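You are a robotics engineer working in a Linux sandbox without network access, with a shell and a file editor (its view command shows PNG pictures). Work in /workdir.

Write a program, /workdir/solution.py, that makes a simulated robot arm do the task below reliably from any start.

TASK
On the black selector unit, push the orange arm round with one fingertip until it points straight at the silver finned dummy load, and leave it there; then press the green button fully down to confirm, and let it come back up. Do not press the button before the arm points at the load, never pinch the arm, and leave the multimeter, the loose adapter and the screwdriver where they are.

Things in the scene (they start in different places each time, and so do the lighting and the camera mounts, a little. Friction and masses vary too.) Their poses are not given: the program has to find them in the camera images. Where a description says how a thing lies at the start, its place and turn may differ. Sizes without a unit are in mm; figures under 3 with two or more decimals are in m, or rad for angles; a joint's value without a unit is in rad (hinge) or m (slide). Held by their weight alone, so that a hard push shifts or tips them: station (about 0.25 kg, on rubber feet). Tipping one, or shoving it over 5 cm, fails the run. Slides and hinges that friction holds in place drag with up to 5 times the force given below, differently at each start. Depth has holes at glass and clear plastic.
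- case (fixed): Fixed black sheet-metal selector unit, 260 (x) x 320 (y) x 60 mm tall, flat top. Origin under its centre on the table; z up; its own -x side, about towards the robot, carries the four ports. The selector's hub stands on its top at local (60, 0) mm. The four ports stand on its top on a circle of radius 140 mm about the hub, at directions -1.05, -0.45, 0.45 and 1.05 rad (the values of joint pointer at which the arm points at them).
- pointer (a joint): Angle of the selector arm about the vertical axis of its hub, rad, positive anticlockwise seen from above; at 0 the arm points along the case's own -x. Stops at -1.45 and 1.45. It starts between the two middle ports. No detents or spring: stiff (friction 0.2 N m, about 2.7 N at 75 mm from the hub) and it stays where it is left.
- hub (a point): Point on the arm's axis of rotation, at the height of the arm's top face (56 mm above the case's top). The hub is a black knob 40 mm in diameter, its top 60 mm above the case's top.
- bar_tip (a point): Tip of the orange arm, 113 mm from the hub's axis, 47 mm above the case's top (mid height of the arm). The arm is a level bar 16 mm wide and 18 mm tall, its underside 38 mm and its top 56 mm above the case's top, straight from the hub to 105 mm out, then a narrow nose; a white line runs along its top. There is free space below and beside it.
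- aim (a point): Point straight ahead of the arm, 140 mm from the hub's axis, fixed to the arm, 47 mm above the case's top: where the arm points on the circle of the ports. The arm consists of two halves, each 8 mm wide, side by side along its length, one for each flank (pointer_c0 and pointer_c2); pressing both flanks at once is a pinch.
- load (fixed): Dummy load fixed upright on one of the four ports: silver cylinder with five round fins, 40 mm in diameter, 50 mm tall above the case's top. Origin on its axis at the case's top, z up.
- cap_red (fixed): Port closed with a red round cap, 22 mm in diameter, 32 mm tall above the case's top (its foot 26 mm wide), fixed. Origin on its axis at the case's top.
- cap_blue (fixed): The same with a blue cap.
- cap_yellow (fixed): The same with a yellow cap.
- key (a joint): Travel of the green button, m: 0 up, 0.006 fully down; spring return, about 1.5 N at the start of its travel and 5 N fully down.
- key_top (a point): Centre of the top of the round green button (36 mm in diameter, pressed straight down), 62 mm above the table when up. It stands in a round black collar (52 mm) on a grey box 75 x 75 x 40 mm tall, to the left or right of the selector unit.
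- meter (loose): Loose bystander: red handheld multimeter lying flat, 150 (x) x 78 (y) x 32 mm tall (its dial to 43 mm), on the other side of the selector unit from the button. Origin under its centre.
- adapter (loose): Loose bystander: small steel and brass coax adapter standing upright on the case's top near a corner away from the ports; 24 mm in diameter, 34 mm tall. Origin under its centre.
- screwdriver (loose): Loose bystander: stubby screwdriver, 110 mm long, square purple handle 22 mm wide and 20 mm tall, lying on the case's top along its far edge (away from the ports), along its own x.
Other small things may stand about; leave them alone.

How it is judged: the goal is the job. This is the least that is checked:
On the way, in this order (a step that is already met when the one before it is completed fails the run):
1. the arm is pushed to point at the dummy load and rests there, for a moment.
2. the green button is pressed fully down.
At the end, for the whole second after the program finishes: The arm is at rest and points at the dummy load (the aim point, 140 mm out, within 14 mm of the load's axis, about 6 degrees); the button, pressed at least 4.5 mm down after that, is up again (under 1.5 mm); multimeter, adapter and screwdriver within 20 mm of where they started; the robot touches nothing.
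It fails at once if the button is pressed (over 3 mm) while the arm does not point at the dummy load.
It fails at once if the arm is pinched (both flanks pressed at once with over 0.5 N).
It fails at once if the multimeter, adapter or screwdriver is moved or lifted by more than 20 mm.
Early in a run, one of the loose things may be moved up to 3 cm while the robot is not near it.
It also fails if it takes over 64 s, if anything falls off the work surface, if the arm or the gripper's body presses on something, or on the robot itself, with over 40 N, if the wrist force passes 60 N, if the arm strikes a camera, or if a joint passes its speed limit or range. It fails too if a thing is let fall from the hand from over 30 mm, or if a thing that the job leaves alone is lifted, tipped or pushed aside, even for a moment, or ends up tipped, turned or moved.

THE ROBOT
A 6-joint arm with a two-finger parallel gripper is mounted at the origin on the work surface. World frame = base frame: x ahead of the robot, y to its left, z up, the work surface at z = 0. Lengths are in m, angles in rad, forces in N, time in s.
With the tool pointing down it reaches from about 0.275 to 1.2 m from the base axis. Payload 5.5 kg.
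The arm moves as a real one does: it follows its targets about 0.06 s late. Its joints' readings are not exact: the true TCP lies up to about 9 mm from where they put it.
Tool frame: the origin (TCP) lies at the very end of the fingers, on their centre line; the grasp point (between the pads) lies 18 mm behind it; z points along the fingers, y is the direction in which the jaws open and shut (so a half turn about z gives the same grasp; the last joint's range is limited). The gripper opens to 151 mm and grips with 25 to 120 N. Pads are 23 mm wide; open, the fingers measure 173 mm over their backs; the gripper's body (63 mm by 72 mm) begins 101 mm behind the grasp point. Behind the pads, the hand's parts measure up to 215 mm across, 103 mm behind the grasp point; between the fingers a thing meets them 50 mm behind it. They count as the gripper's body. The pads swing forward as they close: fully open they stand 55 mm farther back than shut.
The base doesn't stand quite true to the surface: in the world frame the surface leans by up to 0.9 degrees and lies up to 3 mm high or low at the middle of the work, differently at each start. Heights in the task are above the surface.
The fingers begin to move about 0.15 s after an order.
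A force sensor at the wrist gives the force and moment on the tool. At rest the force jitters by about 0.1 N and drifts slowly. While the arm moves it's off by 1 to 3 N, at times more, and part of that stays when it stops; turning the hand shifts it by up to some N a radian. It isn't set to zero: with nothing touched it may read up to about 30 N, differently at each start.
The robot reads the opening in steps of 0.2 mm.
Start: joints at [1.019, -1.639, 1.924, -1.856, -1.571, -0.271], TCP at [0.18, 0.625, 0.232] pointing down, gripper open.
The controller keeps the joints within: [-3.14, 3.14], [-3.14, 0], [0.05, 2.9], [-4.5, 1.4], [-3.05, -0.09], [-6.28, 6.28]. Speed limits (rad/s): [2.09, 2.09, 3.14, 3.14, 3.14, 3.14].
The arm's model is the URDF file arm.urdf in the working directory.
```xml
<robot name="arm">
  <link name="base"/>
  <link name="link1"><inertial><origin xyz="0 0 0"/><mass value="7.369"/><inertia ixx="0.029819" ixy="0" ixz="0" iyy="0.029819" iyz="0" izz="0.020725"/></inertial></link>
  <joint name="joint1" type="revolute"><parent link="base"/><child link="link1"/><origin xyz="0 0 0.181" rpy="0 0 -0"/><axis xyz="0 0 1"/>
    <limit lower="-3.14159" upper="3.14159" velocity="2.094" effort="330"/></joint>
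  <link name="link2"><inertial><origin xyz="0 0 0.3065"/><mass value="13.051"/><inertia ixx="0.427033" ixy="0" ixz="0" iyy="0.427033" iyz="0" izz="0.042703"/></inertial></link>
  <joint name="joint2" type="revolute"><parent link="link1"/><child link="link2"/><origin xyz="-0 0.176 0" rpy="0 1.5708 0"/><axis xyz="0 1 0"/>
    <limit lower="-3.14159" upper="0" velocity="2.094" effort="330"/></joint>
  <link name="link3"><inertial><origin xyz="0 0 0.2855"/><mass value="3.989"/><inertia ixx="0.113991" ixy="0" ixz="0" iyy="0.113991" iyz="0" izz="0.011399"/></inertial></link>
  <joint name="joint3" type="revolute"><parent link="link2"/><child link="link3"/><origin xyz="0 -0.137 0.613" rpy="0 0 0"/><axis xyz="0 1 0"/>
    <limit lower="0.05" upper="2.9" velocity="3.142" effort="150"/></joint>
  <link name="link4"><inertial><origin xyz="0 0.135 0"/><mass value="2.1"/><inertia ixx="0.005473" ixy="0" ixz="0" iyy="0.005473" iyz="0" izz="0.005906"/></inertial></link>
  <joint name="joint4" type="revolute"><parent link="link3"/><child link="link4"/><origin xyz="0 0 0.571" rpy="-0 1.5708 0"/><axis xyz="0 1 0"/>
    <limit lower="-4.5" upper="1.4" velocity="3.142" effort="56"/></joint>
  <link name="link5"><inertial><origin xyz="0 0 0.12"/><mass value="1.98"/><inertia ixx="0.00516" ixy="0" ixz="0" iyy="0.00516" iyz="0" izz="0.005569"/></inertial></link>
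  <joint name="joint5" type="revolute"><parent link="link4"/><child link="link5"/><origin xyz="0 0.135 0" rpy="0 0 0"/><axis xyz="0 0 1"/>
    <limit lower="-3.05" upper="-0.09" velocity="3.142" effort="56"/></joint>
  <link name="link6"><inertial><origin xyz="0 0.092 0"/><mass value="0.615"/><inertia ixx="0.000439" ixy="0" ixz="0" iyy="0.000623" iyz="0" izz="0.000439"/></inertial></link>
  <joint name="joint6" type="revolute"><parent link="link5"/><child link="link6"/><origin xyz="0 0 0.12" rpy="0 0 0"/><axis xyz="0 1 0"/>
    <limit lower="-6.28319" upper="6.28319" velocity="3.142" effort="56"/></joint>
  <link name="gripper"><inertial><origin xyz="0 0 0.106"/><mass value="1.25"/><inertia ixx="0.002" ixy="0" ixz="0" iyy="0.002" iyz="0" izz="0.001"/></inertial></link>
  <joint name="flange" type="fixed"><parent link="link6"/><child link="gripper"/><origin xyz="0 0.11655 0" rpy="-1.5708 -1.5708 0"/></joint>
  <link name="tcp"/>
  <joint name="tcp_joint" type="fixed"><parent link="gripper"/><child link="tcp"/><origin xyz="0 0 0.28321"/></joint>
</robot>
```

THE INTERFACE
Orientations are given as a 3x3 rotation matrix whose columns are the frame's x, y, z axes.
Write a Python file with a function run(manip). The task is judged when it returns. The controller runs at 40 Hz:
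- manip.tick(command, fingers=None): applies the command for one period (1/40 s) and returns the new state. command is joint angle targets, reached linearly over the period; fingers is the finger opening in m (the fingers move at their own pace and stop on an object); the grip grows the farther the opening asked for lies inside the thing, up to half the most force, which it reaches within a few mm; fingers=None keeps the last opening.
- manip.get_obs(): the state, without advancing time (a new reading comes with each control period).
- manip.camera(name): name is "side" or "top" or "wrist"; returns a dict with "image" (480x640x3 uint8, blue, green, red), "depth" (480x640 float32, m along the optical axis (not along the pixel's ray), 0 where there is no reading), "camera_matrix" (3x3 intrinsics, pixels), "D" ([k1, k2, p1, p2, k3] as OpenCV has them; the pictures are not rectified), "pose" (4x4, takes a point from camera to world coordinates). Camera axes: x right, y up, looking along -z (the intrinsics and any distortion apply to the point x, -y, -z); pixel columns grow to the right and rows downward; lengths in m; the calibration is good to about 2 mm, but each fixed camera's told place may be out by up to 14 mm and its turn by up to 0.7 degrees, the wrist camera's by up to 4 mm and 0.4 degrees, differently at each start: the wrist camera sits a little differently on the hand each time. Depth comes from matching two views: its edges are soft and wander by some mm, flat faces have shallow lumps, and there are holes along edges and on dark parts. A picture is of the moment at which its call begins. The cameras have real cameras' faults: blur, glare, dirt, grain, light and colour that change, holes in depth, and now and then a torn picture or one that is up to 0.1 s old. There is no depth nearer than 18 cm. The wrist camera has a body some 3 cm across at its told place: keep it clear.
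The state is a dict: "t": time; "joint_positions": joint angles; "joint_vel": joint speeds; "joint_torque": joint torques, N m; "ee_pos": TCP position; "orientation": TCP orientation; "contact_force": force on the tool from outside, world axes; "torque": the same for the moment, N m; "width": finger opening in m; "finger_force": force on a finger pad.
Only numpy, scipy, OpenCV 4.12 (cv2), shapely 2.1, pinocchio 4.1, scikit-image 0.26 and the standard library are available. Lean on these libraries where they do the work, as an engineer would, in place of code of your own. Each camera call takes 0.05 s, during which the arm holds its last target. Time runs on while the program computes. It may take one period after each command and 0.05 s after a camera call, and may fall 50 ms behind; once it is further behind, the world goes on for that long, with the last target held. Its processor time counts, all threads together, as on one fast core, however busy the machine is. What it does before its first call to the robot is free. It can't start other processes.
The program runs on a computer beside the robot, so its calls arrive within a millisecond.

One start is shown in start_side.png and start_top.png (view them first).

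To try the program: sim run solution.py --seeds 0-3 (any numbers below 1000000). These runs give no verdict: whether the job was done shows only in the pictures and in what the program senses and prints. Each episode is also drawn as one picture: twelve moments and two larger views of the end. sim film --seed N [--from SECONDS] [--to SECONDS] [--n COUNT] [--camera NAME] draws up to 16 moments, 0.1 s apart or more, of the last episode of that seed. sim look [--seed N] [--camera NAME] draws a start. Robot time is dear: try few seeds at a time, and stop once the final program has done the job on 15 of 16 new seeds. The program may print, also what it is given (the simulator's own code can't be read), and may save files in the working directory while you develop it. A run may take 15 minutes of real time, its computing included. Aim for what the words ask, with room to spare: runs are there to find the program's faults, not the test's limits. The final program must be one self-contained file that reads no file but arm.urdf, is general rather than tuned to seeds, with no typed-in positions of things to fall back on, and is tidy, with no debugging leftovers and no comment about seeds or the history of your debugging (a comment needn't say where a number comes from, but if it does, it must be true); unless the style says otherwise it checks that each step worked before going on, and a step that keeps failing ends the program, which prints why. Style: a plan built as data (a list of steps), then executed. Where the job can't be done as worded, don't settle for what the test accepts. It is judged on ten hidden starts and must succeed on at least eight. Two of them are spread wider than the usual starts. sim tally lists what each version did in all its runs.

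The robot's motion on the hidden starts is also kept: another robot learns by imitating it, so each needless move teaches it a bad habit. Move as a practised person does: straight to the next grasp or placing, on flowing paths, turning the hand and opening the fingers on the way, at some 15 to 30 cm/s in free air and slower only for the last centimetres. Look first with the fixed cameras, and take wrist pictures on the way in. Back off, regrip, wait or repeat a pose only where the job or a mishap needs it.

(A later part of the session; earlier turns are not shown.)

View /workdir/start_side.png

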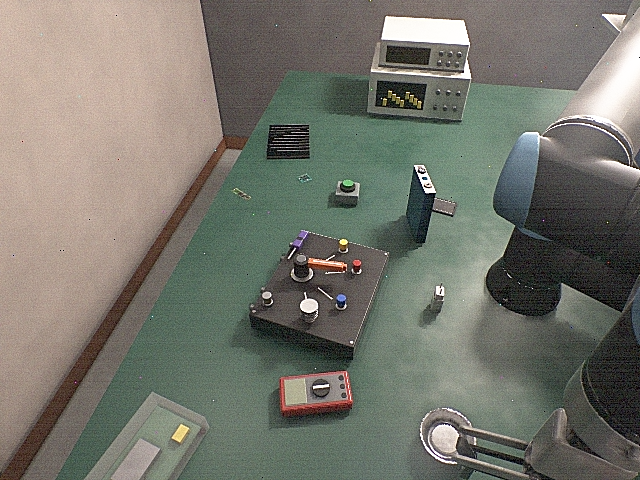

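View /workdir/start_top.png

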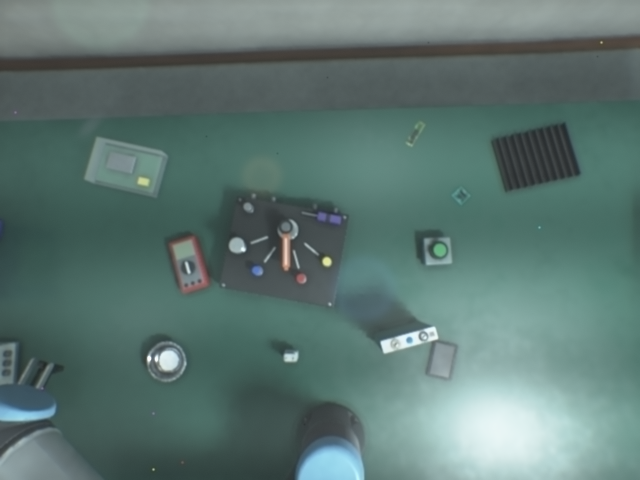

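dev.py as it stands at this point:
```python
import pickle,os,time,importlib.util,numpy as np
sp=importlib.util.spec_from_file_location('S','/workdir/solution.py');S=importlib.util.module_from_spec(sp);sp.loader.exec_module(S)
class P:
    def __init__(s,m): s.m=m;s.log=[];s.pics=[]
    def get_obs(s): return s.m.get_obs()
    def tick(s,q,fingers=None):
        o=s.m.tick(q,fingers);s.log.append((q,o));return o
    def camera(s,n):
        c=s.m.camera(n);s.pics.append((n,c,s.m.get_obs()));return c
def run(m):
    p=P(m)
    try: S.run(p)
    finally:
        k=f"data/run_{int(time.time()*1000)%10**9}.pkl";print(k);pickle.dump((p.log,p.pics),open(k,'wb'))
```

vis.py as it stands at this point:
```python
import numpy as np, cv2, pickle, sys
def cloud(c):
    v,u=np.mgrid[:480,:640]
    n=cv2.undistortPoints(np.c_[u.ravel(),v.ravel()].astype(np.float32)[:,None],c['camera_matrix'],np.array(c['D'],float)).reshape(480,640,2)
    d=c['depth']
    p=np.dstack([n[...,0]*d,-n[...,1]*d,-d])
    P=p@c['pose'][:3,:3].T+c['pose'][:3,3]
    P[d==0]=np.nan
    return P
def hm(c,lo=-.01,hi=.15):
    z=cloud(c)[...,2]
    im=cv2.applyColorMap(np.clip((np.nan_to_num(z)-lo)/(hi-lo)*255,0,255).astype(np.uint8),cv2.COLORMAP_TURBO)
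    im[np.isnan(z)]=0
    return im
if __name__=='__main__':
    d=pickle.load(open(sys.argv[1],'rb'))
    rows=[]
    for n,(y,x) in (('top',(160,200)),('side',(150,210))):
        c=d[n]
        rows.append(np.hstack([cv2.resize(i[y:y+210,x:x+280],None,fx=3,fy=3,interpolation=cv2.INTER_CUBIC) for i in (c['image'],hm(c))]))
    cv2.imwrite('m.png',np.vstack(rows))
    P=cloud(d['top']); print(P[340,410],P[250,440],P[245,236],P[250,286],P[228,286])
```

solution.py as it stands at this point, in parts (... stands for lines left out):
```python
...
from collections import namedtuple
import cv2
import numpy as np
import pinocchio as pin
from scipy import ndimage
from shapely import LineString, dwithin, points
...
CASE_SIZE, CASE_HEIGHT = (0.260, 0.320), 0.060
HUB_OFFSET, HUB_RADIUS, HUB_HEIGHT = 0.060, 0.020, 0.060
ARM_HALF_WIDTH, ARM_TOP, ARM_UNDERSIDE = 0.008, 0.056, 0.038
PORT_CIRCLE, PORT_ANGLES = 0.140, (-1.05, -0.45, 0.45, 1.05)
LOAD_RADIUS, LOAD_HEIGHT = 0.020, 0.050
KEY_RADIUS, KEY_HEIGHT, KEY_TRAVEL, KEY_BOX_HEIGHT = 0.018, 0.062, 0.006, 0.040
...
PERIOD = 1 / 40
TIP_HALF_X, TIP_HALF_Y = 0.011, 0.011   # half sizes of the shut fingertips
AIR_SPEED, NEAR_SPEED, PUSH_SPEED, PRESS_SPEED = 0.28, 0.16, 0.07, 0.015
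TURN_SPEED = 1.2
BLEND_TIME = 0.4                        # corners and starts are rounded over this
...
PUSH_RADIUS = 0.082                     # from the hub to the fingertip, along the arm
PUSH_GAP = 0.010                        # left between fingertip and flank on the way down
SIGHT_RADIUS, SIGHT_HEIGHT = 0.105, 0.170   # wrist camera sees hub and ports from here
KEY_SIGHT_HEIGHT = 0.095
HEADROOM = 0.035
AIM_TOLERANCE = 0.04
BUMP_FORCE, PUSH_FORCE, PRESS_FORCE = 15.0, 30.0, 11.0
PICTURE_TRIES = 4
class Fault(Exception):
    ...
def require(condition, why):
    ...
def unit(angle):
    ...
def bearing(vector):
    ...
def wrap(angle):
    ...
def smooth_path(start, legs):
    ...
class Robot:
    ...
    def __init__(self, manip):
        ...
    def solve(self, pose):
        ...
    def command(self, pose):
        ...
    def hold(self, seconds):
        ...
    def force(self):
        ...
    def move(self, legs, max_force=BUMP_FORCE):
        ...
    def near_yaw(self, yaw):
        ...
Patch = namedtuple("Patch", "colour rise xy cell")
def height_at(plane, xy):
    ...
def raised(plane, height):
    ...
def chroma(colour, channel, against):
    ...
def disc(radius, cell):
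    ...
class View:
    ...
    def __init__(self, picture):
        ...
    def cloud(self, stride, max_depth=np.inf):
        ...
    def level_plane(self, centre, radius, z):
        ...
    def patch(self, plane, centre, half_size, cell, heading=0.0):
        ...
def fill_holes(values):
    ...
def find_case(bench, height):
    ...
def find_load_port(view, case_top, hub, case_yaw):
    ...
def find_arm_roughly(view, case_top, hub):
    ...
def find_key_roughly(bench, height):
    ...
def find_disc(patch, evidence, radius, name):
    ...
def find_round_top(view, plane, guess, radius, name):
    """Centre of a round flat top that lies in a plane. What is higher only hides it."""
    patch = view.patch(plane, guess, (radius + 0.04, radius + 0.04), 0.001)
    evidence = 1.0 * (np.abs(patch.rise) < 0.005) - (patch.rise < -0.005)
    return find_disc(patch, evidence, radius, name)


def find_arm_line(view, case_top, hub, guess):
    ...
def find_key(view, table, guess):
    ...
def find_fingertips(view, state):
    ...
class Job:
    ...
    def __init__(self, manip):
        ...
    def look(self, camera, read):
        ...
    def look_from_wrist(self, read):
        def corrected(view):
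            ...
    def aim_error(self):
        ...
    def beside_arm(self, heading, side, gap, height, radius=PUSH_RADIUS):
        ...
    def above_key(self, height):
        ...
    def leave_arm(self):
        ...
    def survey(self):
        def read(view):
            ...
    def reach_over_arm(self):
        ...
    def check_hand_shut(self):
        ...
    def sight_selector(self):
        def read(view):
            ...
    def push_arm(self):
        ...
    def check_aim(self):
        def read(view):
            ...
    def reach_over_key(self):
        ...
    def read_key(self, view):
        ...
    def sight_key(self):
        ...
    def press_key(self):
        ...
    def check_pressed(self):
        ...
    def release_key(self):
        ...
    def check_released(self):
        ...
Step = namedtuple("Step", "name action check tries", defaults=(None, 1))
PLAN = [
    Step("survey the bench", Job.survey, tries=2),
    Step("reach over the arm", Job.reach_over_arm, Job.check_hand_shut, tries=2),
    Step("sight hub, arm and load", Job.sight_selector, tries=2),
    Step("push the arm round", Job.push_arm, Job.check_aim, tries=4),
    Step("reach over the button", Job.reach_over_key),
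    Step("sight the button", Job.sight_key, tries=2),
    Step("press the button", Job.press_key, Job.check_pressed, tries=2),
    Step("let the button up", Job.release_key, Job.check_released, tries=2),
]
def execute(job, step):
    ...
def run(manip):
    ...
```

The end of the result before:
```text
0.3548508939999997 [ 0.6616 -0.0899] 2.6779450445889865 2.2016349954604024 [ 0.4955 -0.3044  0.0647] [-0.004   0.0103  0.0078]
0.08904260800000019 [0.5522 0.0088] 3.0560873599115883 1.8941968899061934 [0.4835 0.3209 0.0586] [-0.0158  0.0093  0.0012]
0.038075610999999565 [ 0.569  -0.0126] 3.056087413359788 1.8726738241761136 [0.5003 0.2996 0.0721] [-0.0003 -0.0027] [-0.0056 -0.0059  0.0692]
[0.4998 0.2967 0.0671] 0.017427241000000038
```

```bash
cd /workdir; sed -i 's/(radius + 0.04, radius + 0.04)/(radius + 0.055, radius + 0.055)/' solution.py; sim run dev.py --seeds 0-2
```

```text
seed 0: ran (12.17 s, 0.14 s of it while the program computed)
  peaks (forces smoothed over 0.04 s; joint_speed as a share of its limit): {'wrist_N': 24.73, 'joint_speed': 0.31}
  printed:
    survey the bench: done
    reach over the arm: done
    sight hub, arm and load: done
    push the arm round: the arm points -1.4 degrees from the load
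    reach over the button: done
    sight the button: done
    press the button: 23 N, 7.8 mm below where the button's top was seen
    let the button up: the button's top is -0.0 mm below where it was
    Job done.
    data/run_216589879.pkl
seed 1: ran (13.12 s, 0.07 s of it while the program computed)
  peaks (forces smoothed over 0.04 s; joint_speed as a share of its limit): {'wrist_N': 28.55, 'joint_speed': 0.35}
  printed:
    survey the bench: done
    reach over the arm: done
    sight hub, arm and load: done
    push the arm round: failed, the arm points -3.8 degrees from the load
    push the arm round: the arm points -0.2 degrees from the load
    reach over the button: done
    sight the button: done
    press the button: 26 N, 7.0 mm below where the button's top was seen
    let the button up: the button's top is -0.0 mm below where it was
    Job done.
    data/run_216592230.pkl
seed 2: ran (12.73 s, 0.06 s of it while the program computed)
  peaks (forces smoothed over 0.04 s; joint_speed as a share of its limit): {'wrist_N': 24.03, 'joint_speed': 0.3}
  printed:
    survey the bench: done
    reach over the arm: done
    sight hub, arm and load: done
    push the arm round: the arm points -2.0 degrees from the load
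    reach over the button: done
    sight the button: done
    press the button: 22 N, 4.9 mm below where the button's top was seen
    let the button up: the button's top is -0.2 mm below where it was
    Job done.
    data/run_216586086.pkl
seed 0 drawn, picture: /workdir/pics/film_5_0.png
seed 1 drawn, picture: /workdir/pics/film_5_1.png
seed 2 drawn, picture: /workdir/pics/film_5_2.png
3 run
```

View /workdir/pics/film_5_1.png

```bash
cd /workdir; cat > an.py <<'E'
import pickle,sys,numpy as np,cv2,solution as S
np.set_printoptions(precision=4,suppress=True,linewidth=170)
def plot(series,h=260,w=1900):
    im=np.full((h,w,3),255,np.uint8);lo=min(s.min() for s in series);hi=max(s.max() for s in series)
    for s,c in zip(series,[(0,0,255),(0,160,0),(255,0,0)]):
        cv2.polylines(im,[np.c_[np.linspace(0,w-1,len(s)),(hi-s)/(hi-lo)*(h-10)+5].astype(np.int32)],False,c)
    cv2.putText(im,f'{lo:.3f}..{hi:.3f}',(5,20),0,.6,(0,0,0));return im
rows=[]
for f in sys.argv[1:]:
    log,pics=pickle.load(open(f,'rb'))
    t=np.array([o['t'] for q,o in log]);p=np.array([o['ee_pos'] for q,o in log]);F=np.array([o['contact_force'] for q,o in log]);F-=F[0]
    v=np.linalg.norm(np.diff(p,axis=0),axis=1)/np.diff(t)
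    rows+=[plot(list(F.T),200),plot([v,p[1:,2]],150)]
    print(f,[(n,round(o['t'],2)) for n,c,o in pics])
    for n,c,o in pics[1:]:
        V=S.View(c);print('  tips',S.find_fingertips(V,o),end='')
        try:
            yaw=S.bearing(o['orientation'][:,0]);g=o['ee_pos'][:2]+.085*S.unit(yaw)
            top=V.level_plane(g,.1,.06);hub=S.find_round_top(V,S.raised(top,.06),g,.02,'hub');a,h2=S.find_arm_line(V,top,hub,yaw+np.pi)
            print(' hub',hub,h2-hub,'tool',(h2-o['ee_pos'][:2])@o['orientation'][:2,:2],'rel',np.degrees(S.wrap(a-yaw-np.pi)),'tip h',o['ee_pos'][2]-S.height_at(top,o['ee_pos'][:2]),'F',(o['contact_force']-log[0][1]['contact_force'])@o['orientation'],end='')
        except S.Fault as e: pass
        print()
    i=F[:,2].argmax();print(np.c_[t,p[:,2]*1000,F[:,2]][i-34:i+6:2].T.round(1))
cv2.imwrite('m.png',np.vstack(rows))
cv2.imwrite('m2.png',np.vstack([np.hstack([c['image'] for n,c,o in pickle.load(open(f,'rb'))[1][1:4]]) for f in sys.argv[1:]]))
E
python3 an.py data/run_216589879.pkl data/run_216592230.pkl data/run_216586086.pkl
```

View /workdir/m.png

View /workdir/m2.png

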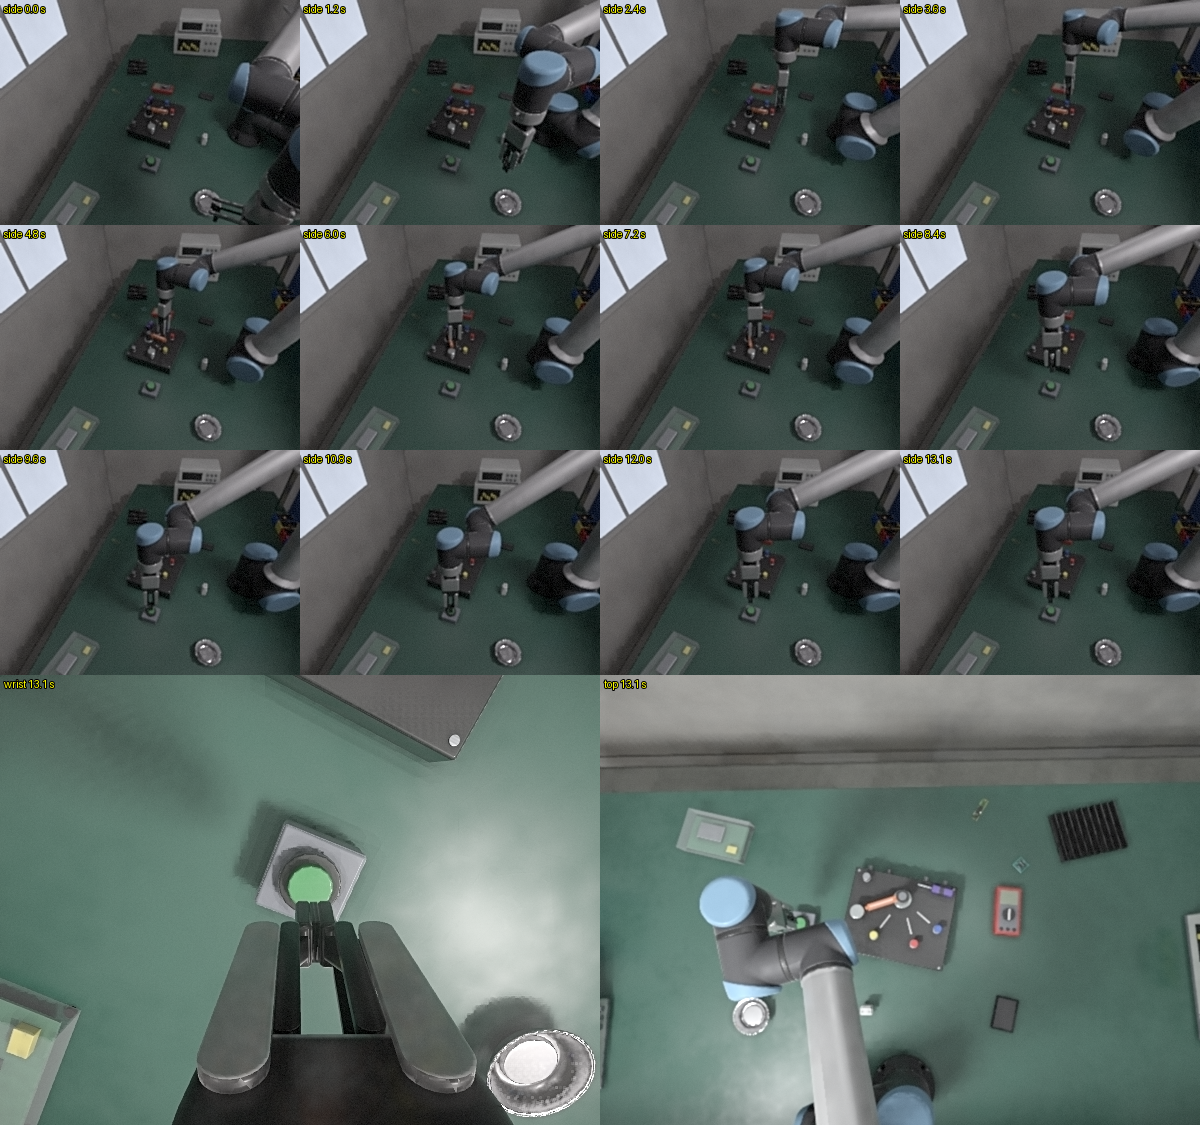

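```text
data/run_216589879.pkl [('top', 0.14), ('wrist', 3.54), ('wrist', 5.69), ('wrist', 7.67), ('wrist', 10.87)]
  tips [-0.0007  0.0006] hub [ 0.6579 -0.0932] [-0.0009 -0.0017] tool [ 0.103  -0.0226] rel -0.5703879859746419 tip h 0.16637580762490828 F [0.385  0.5619 0.301 ]
  tips [0. 0.] hub [ 0.658  -0.0926] [-0.0008 -0.0006] tool [ 0.0806 -0.0201] rel 1.4761701991857028 tip h 0.03844943641098433 F [-2.0746  8.2613 -3.7031]
  tips [-0.0009  0.0006]
  tips [-0.0007  0.0007]
[[ 8.8  8.8  8.9  8.9  9.   9.   9.1  9.1  9.2  9.2  9.3  9.3  9.4  9.4  9.5  9.5  9.6  9.6  9.7  9.7]
 [72.3 71.6 70.9 70.1 69.4 68.7 67.9 67.2 66.4 65.7 65.  64.2 63.5 62.8 62.  61.3 60.6 60.4 60.4 60.5]
 [-0.1 -0.2 -0.1 -0.1  0.6  0.2  0.2  0.2  1.7  2.   2.3  2.9  3.2  3.9  3.9  3.9 14.4 24.2 23.  21.9]]
data/run_216592230.pkl [('top', 0.05), ('wrist', 3.12), ('wrist', 6.15), ('wrist', 6.78), ('wrist', 8.65), ('wrist', 11.82)]
  tips [-0.0005 -0.0032] hub [ 0.5652 -0.0093] [-0.0002 -0.0018] tool [ 0.1195 -0.0104] rel -0.5836974427655792 tip h 0.1571776500871146 F [-0.6261 -0.2947 -0.1628]
  tips [0. 0.] hub [ 0.5728 -0.0103] [-0.0004 -0.0002] tool [ 0.0818 -0.0275] rel 3.8618741407754666 tip h 0.037485212294958464 F [-9.601  10.6888 -4.6646]
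  tips [-0.0004 -0.0062] hub [ 0.5729 -0.0106] [-0.0002 -0.0001] tool [ 0.0816 -0.0277] rel 3.975631684949914 tip h 0.037512824279221035 F [-10.0895  10.5769  -4.0598]
  tips [-0.0005 -0.003 ]
  tips [-0.0003 -0.0032]
[[ 9.8  9.8  9.9  9.9 10.  10.  10.1 10.1 10.2 10.2 10.3 10.3 10.4 10.4 10.5 10.5 10.6 10.6 10.7 10.7]
 [72.2 71.4 70.8 70.  69.3 68.6 67.8 67.1 66.4 65.6 64.9 64.2 63.4 62.7 62.  61.2 60.6 60.5 60.5 60.5]
 [ 0.4  0.3  0.1 -0.1 -0.4  0.   0.3  1.4  2.1  2.1  2.7  3.3  3.6  4.2  4.4  4.8 19.3 27.5 26.4 25.3]]
data/run_216586086.pkl [('top', 0.05), ('wrist', 3.55), ('wrist', 5.8), ('wrist', 8.4), ('wrist', 11.38)]
  tips [-0.0021  0.0007] hub [ 0.7051 -0.0412] [ 0.0001 -0.0012] tool [ 0.0942 -0.0208] rel -6.813854588285527 tip h 0.17161839679763025 F [ 0.0853  0.4425 -0.0341]
  tips [0. 0.] hub [ 0.7056 -0.0385] [-0.0002 -0.0005] tool [ 0.0798 -0.0211] rel 2.079007772590996 tip h 0.037274346989453894 F [-6.4659  9.7728 -7.467 ]
  tips [-0.0022  0.0002]
  tips [-0.0021  0.0006]
[[ 9.4  9.4  9.4  9.5  9.6  9.6  9.6  9.7  9.8  9.8  9.8  9.9 10.  10.  10.  10.1 10.2 10.2 10.2 10.3]
 [77.4 75.4 74.1 73.2 72.5 71.8 71.1 70.4 69.7 69.  68.3 67.5 66.8 66.1 65.4 64.6 64.1 63.9 64.  64. ]
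 [ 0.2 -0.2  0.1 -0.2 -0.  -0.   0.6  1.7  1.9  2.1  2.4  2.6  3.1  4.2  4.7  4.3 16.5 23.9 22.4 21.3]]
```

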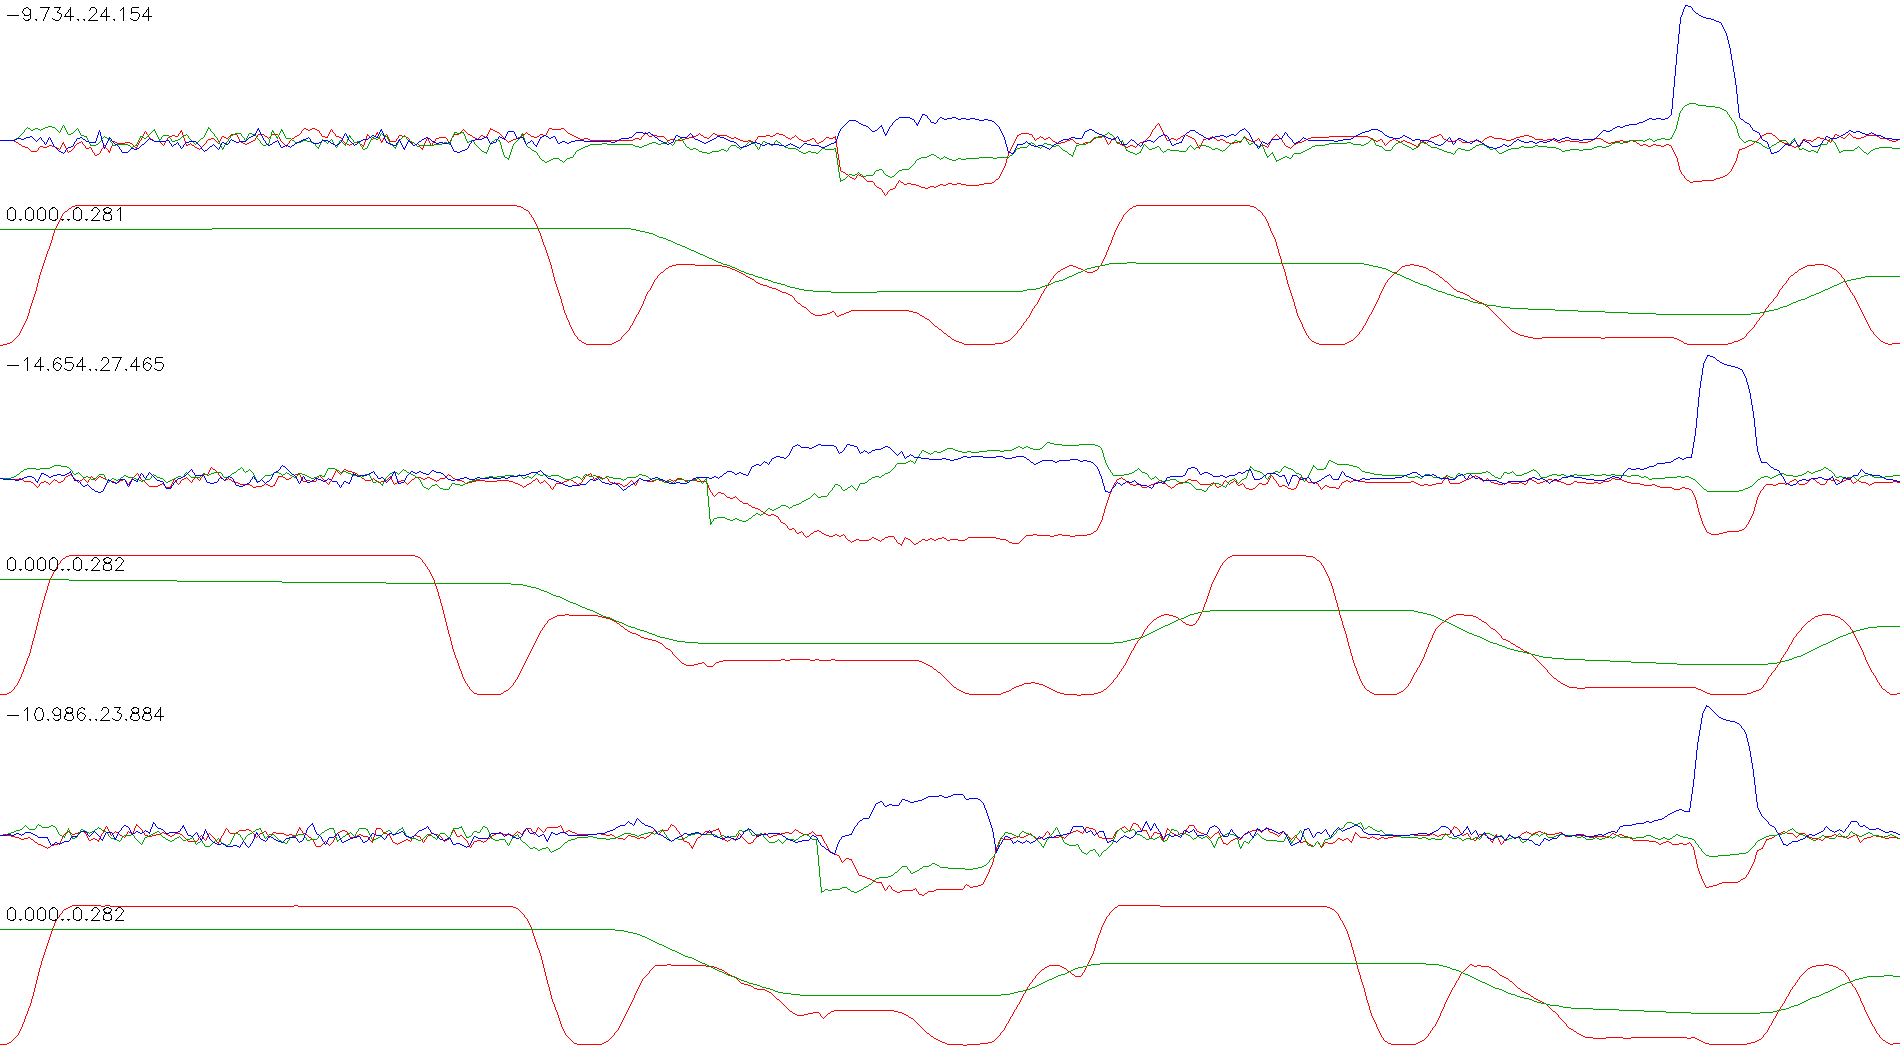

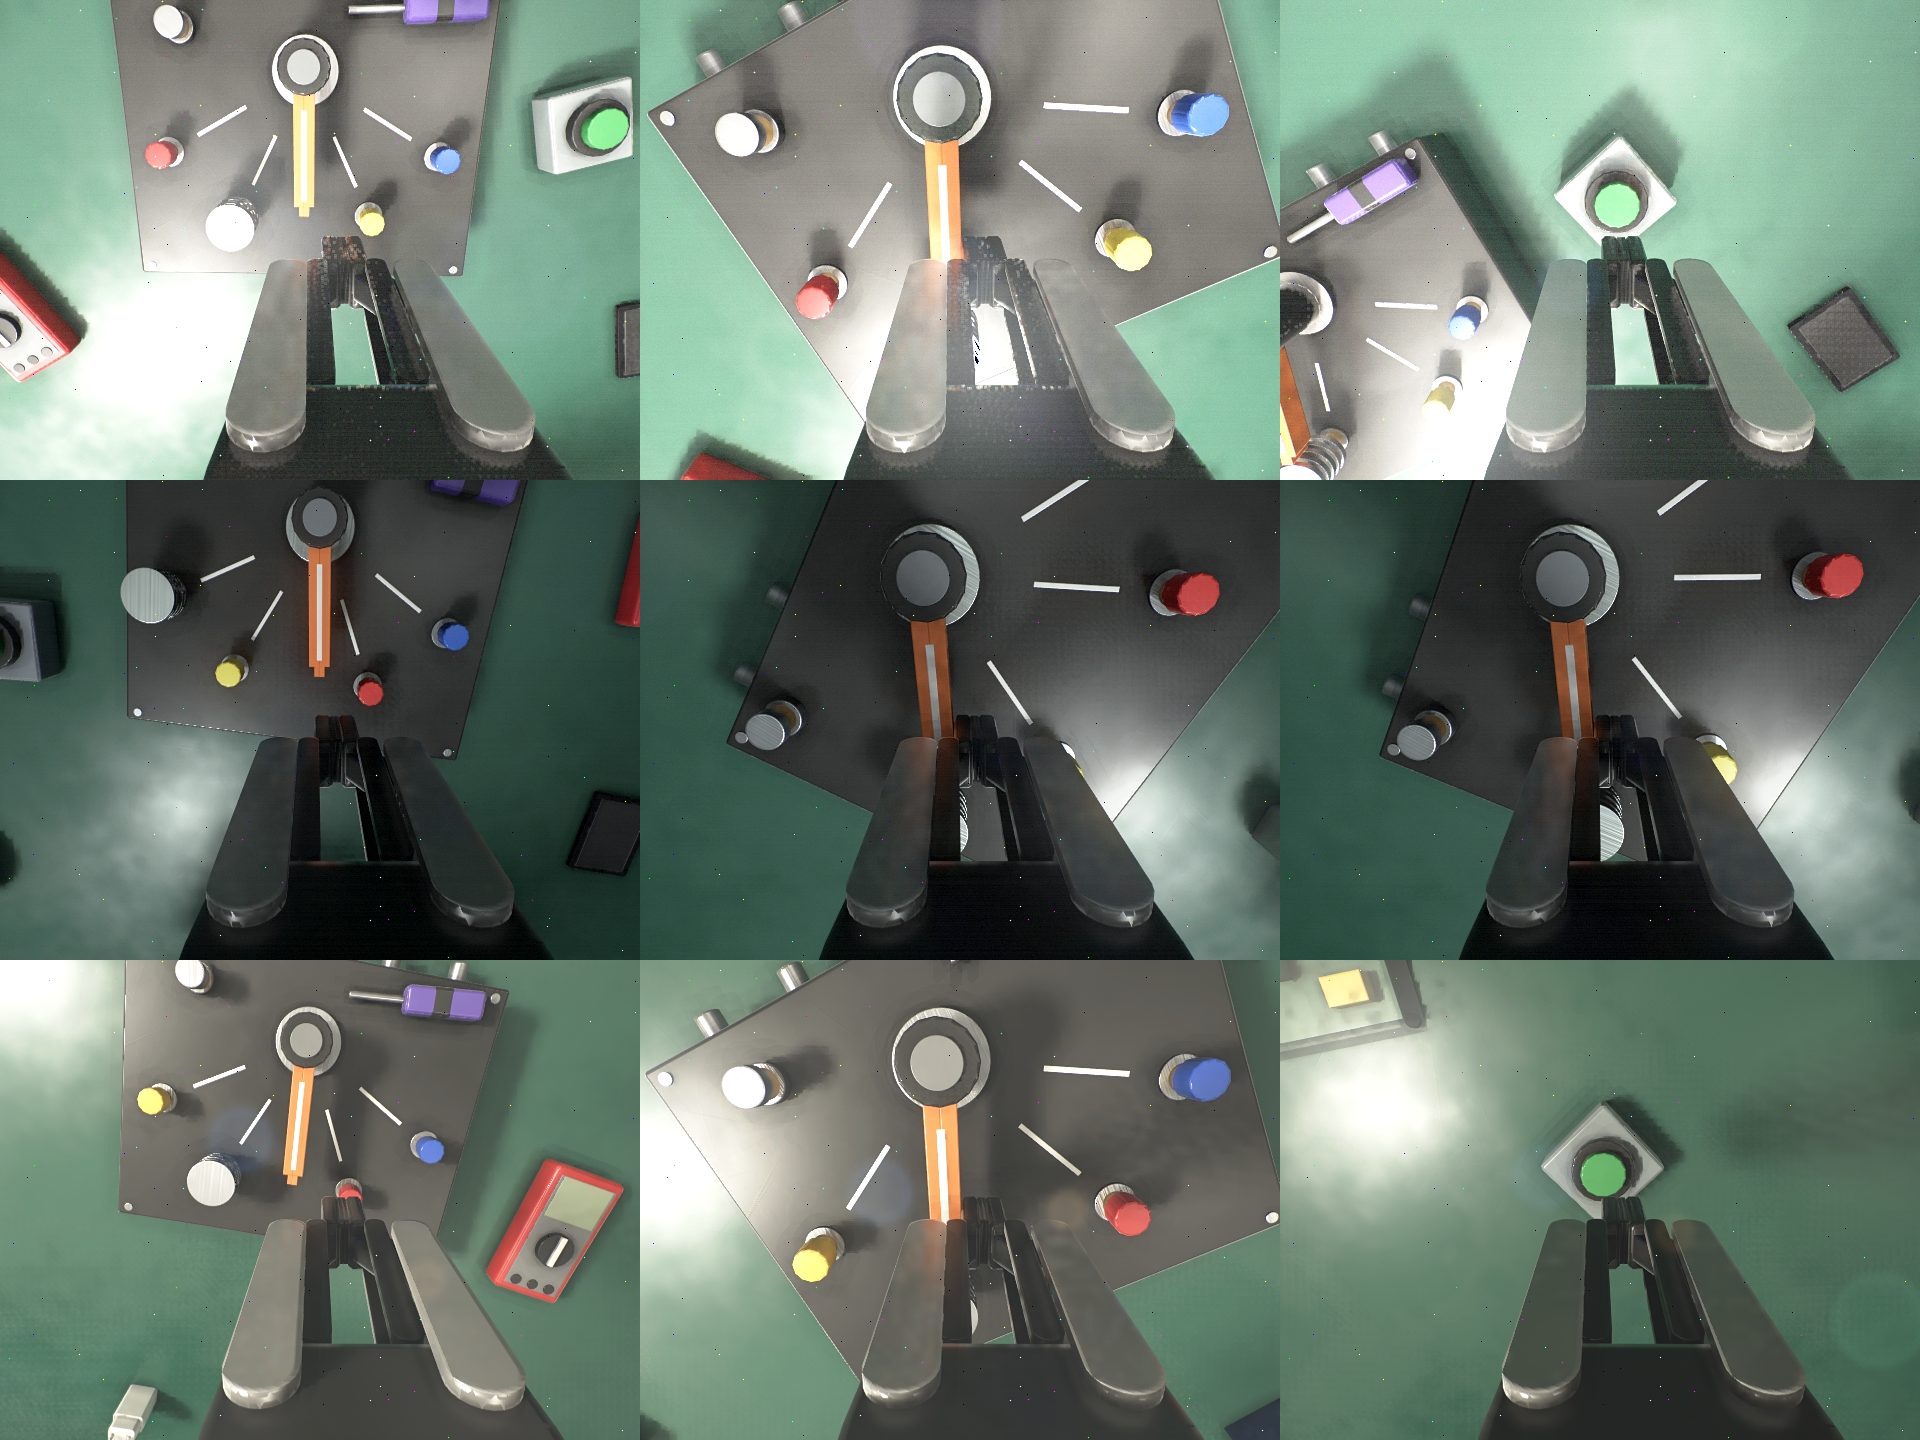

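```bash
cd /workdir; cat > b.py <<'E'
import pickle,sys,glob,numpy as np,cv2,solution as S
from vis import hm
np.set_printoptions(precision=4,suppress=True,linewidth=170)
rows=[]
for f in sorted(glob.glob('data/run_*'))[-6:]:
    log,pics=pickle.load(open(f,'rb'))
    class M:
        def get_obs(s): return log[0][1]
        def camera(s,n): return pics[0][1]
    j=S.Job(M());j.survey();V=S.View(pics[0][1])
    p=V.patch(S.raised(j.case_top,.056),j.hub,(.25,.25),.001)
    a=p.colour.astype(np.uint8).copy();b=cv2.applyColorMap(np.clip(np.nan_to_num(p.rise+.12)/.13*255,0,255).astype(np.uint8),cv2.COLORMAP_TURBO)
    for im in (a,b):
        for h in (j.arm_heading,j.load_heading): cv2.line(im,(250,250),tuple((250+140*S.unit(h)).astype(int).tolist()),(255,0,255))
    k=S.View(pics[-2][1]);key=j.key.copy();key[:2]=pics[-2][2]['ee_pos'][:2];t=k.level_plane(key[:2],.2,0);kk=S.find_key(k,t,key[:2])
    p=k.patch(S.raised(t,.062),kk[:2],(.05,.05),.0002);r=np.linalg.norm(p.xy-kk[:2],axis=-1)
    print(f,kk[:2]-key[:2],[round(1000*np.nanmedian(p.rise[(r>x)&(r<x+.002)]),1) for x in np.arange(.012,.034,.002)])
    rows.append(np.hstack([a,b,p.colour.astype(np.uint8)]))
cv2.imwrite('m.png',np.vstack(rows))
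E
python3 b.py
```

View /workdir/m.png

```text
data/run_216586086.pkl [0.    0.009] [np.float64(0.6), np.float64(0.6), np.float64(-1.2), np.float64(-7.2), np.float64(-9.4), np.float64(-9.8), np.float64(-11.0), np.float64(-18.4), np.float64(-20.9), np.float64(-21.4), np.float64(-21.4)]
data/run_216589879.pkl [ 0.0003 -0.0047] [np.float64(0.1), np.float64(-0.0), np.float64(-1.9), np.float64(-7.8), np.float64(-9.4), np.float64(-10.1), np.float64(-13.0), np.float64(-20.1), np.float64(-21.4), np.float64(-21.6), np.float64(-21.7)]
data/run_216592230.pkl [0.0087 0.0047] [np.float64(0.2), np.float64(-0.0), np.float64(-1.8), np.float64(-7.8), np.float64(-9.4), np.float64(-10.0), np.float64(-12.7), np.float64(-20.2), np.float64(-21.2), np.float64(-21.4), np.float64(-21.5)]
```

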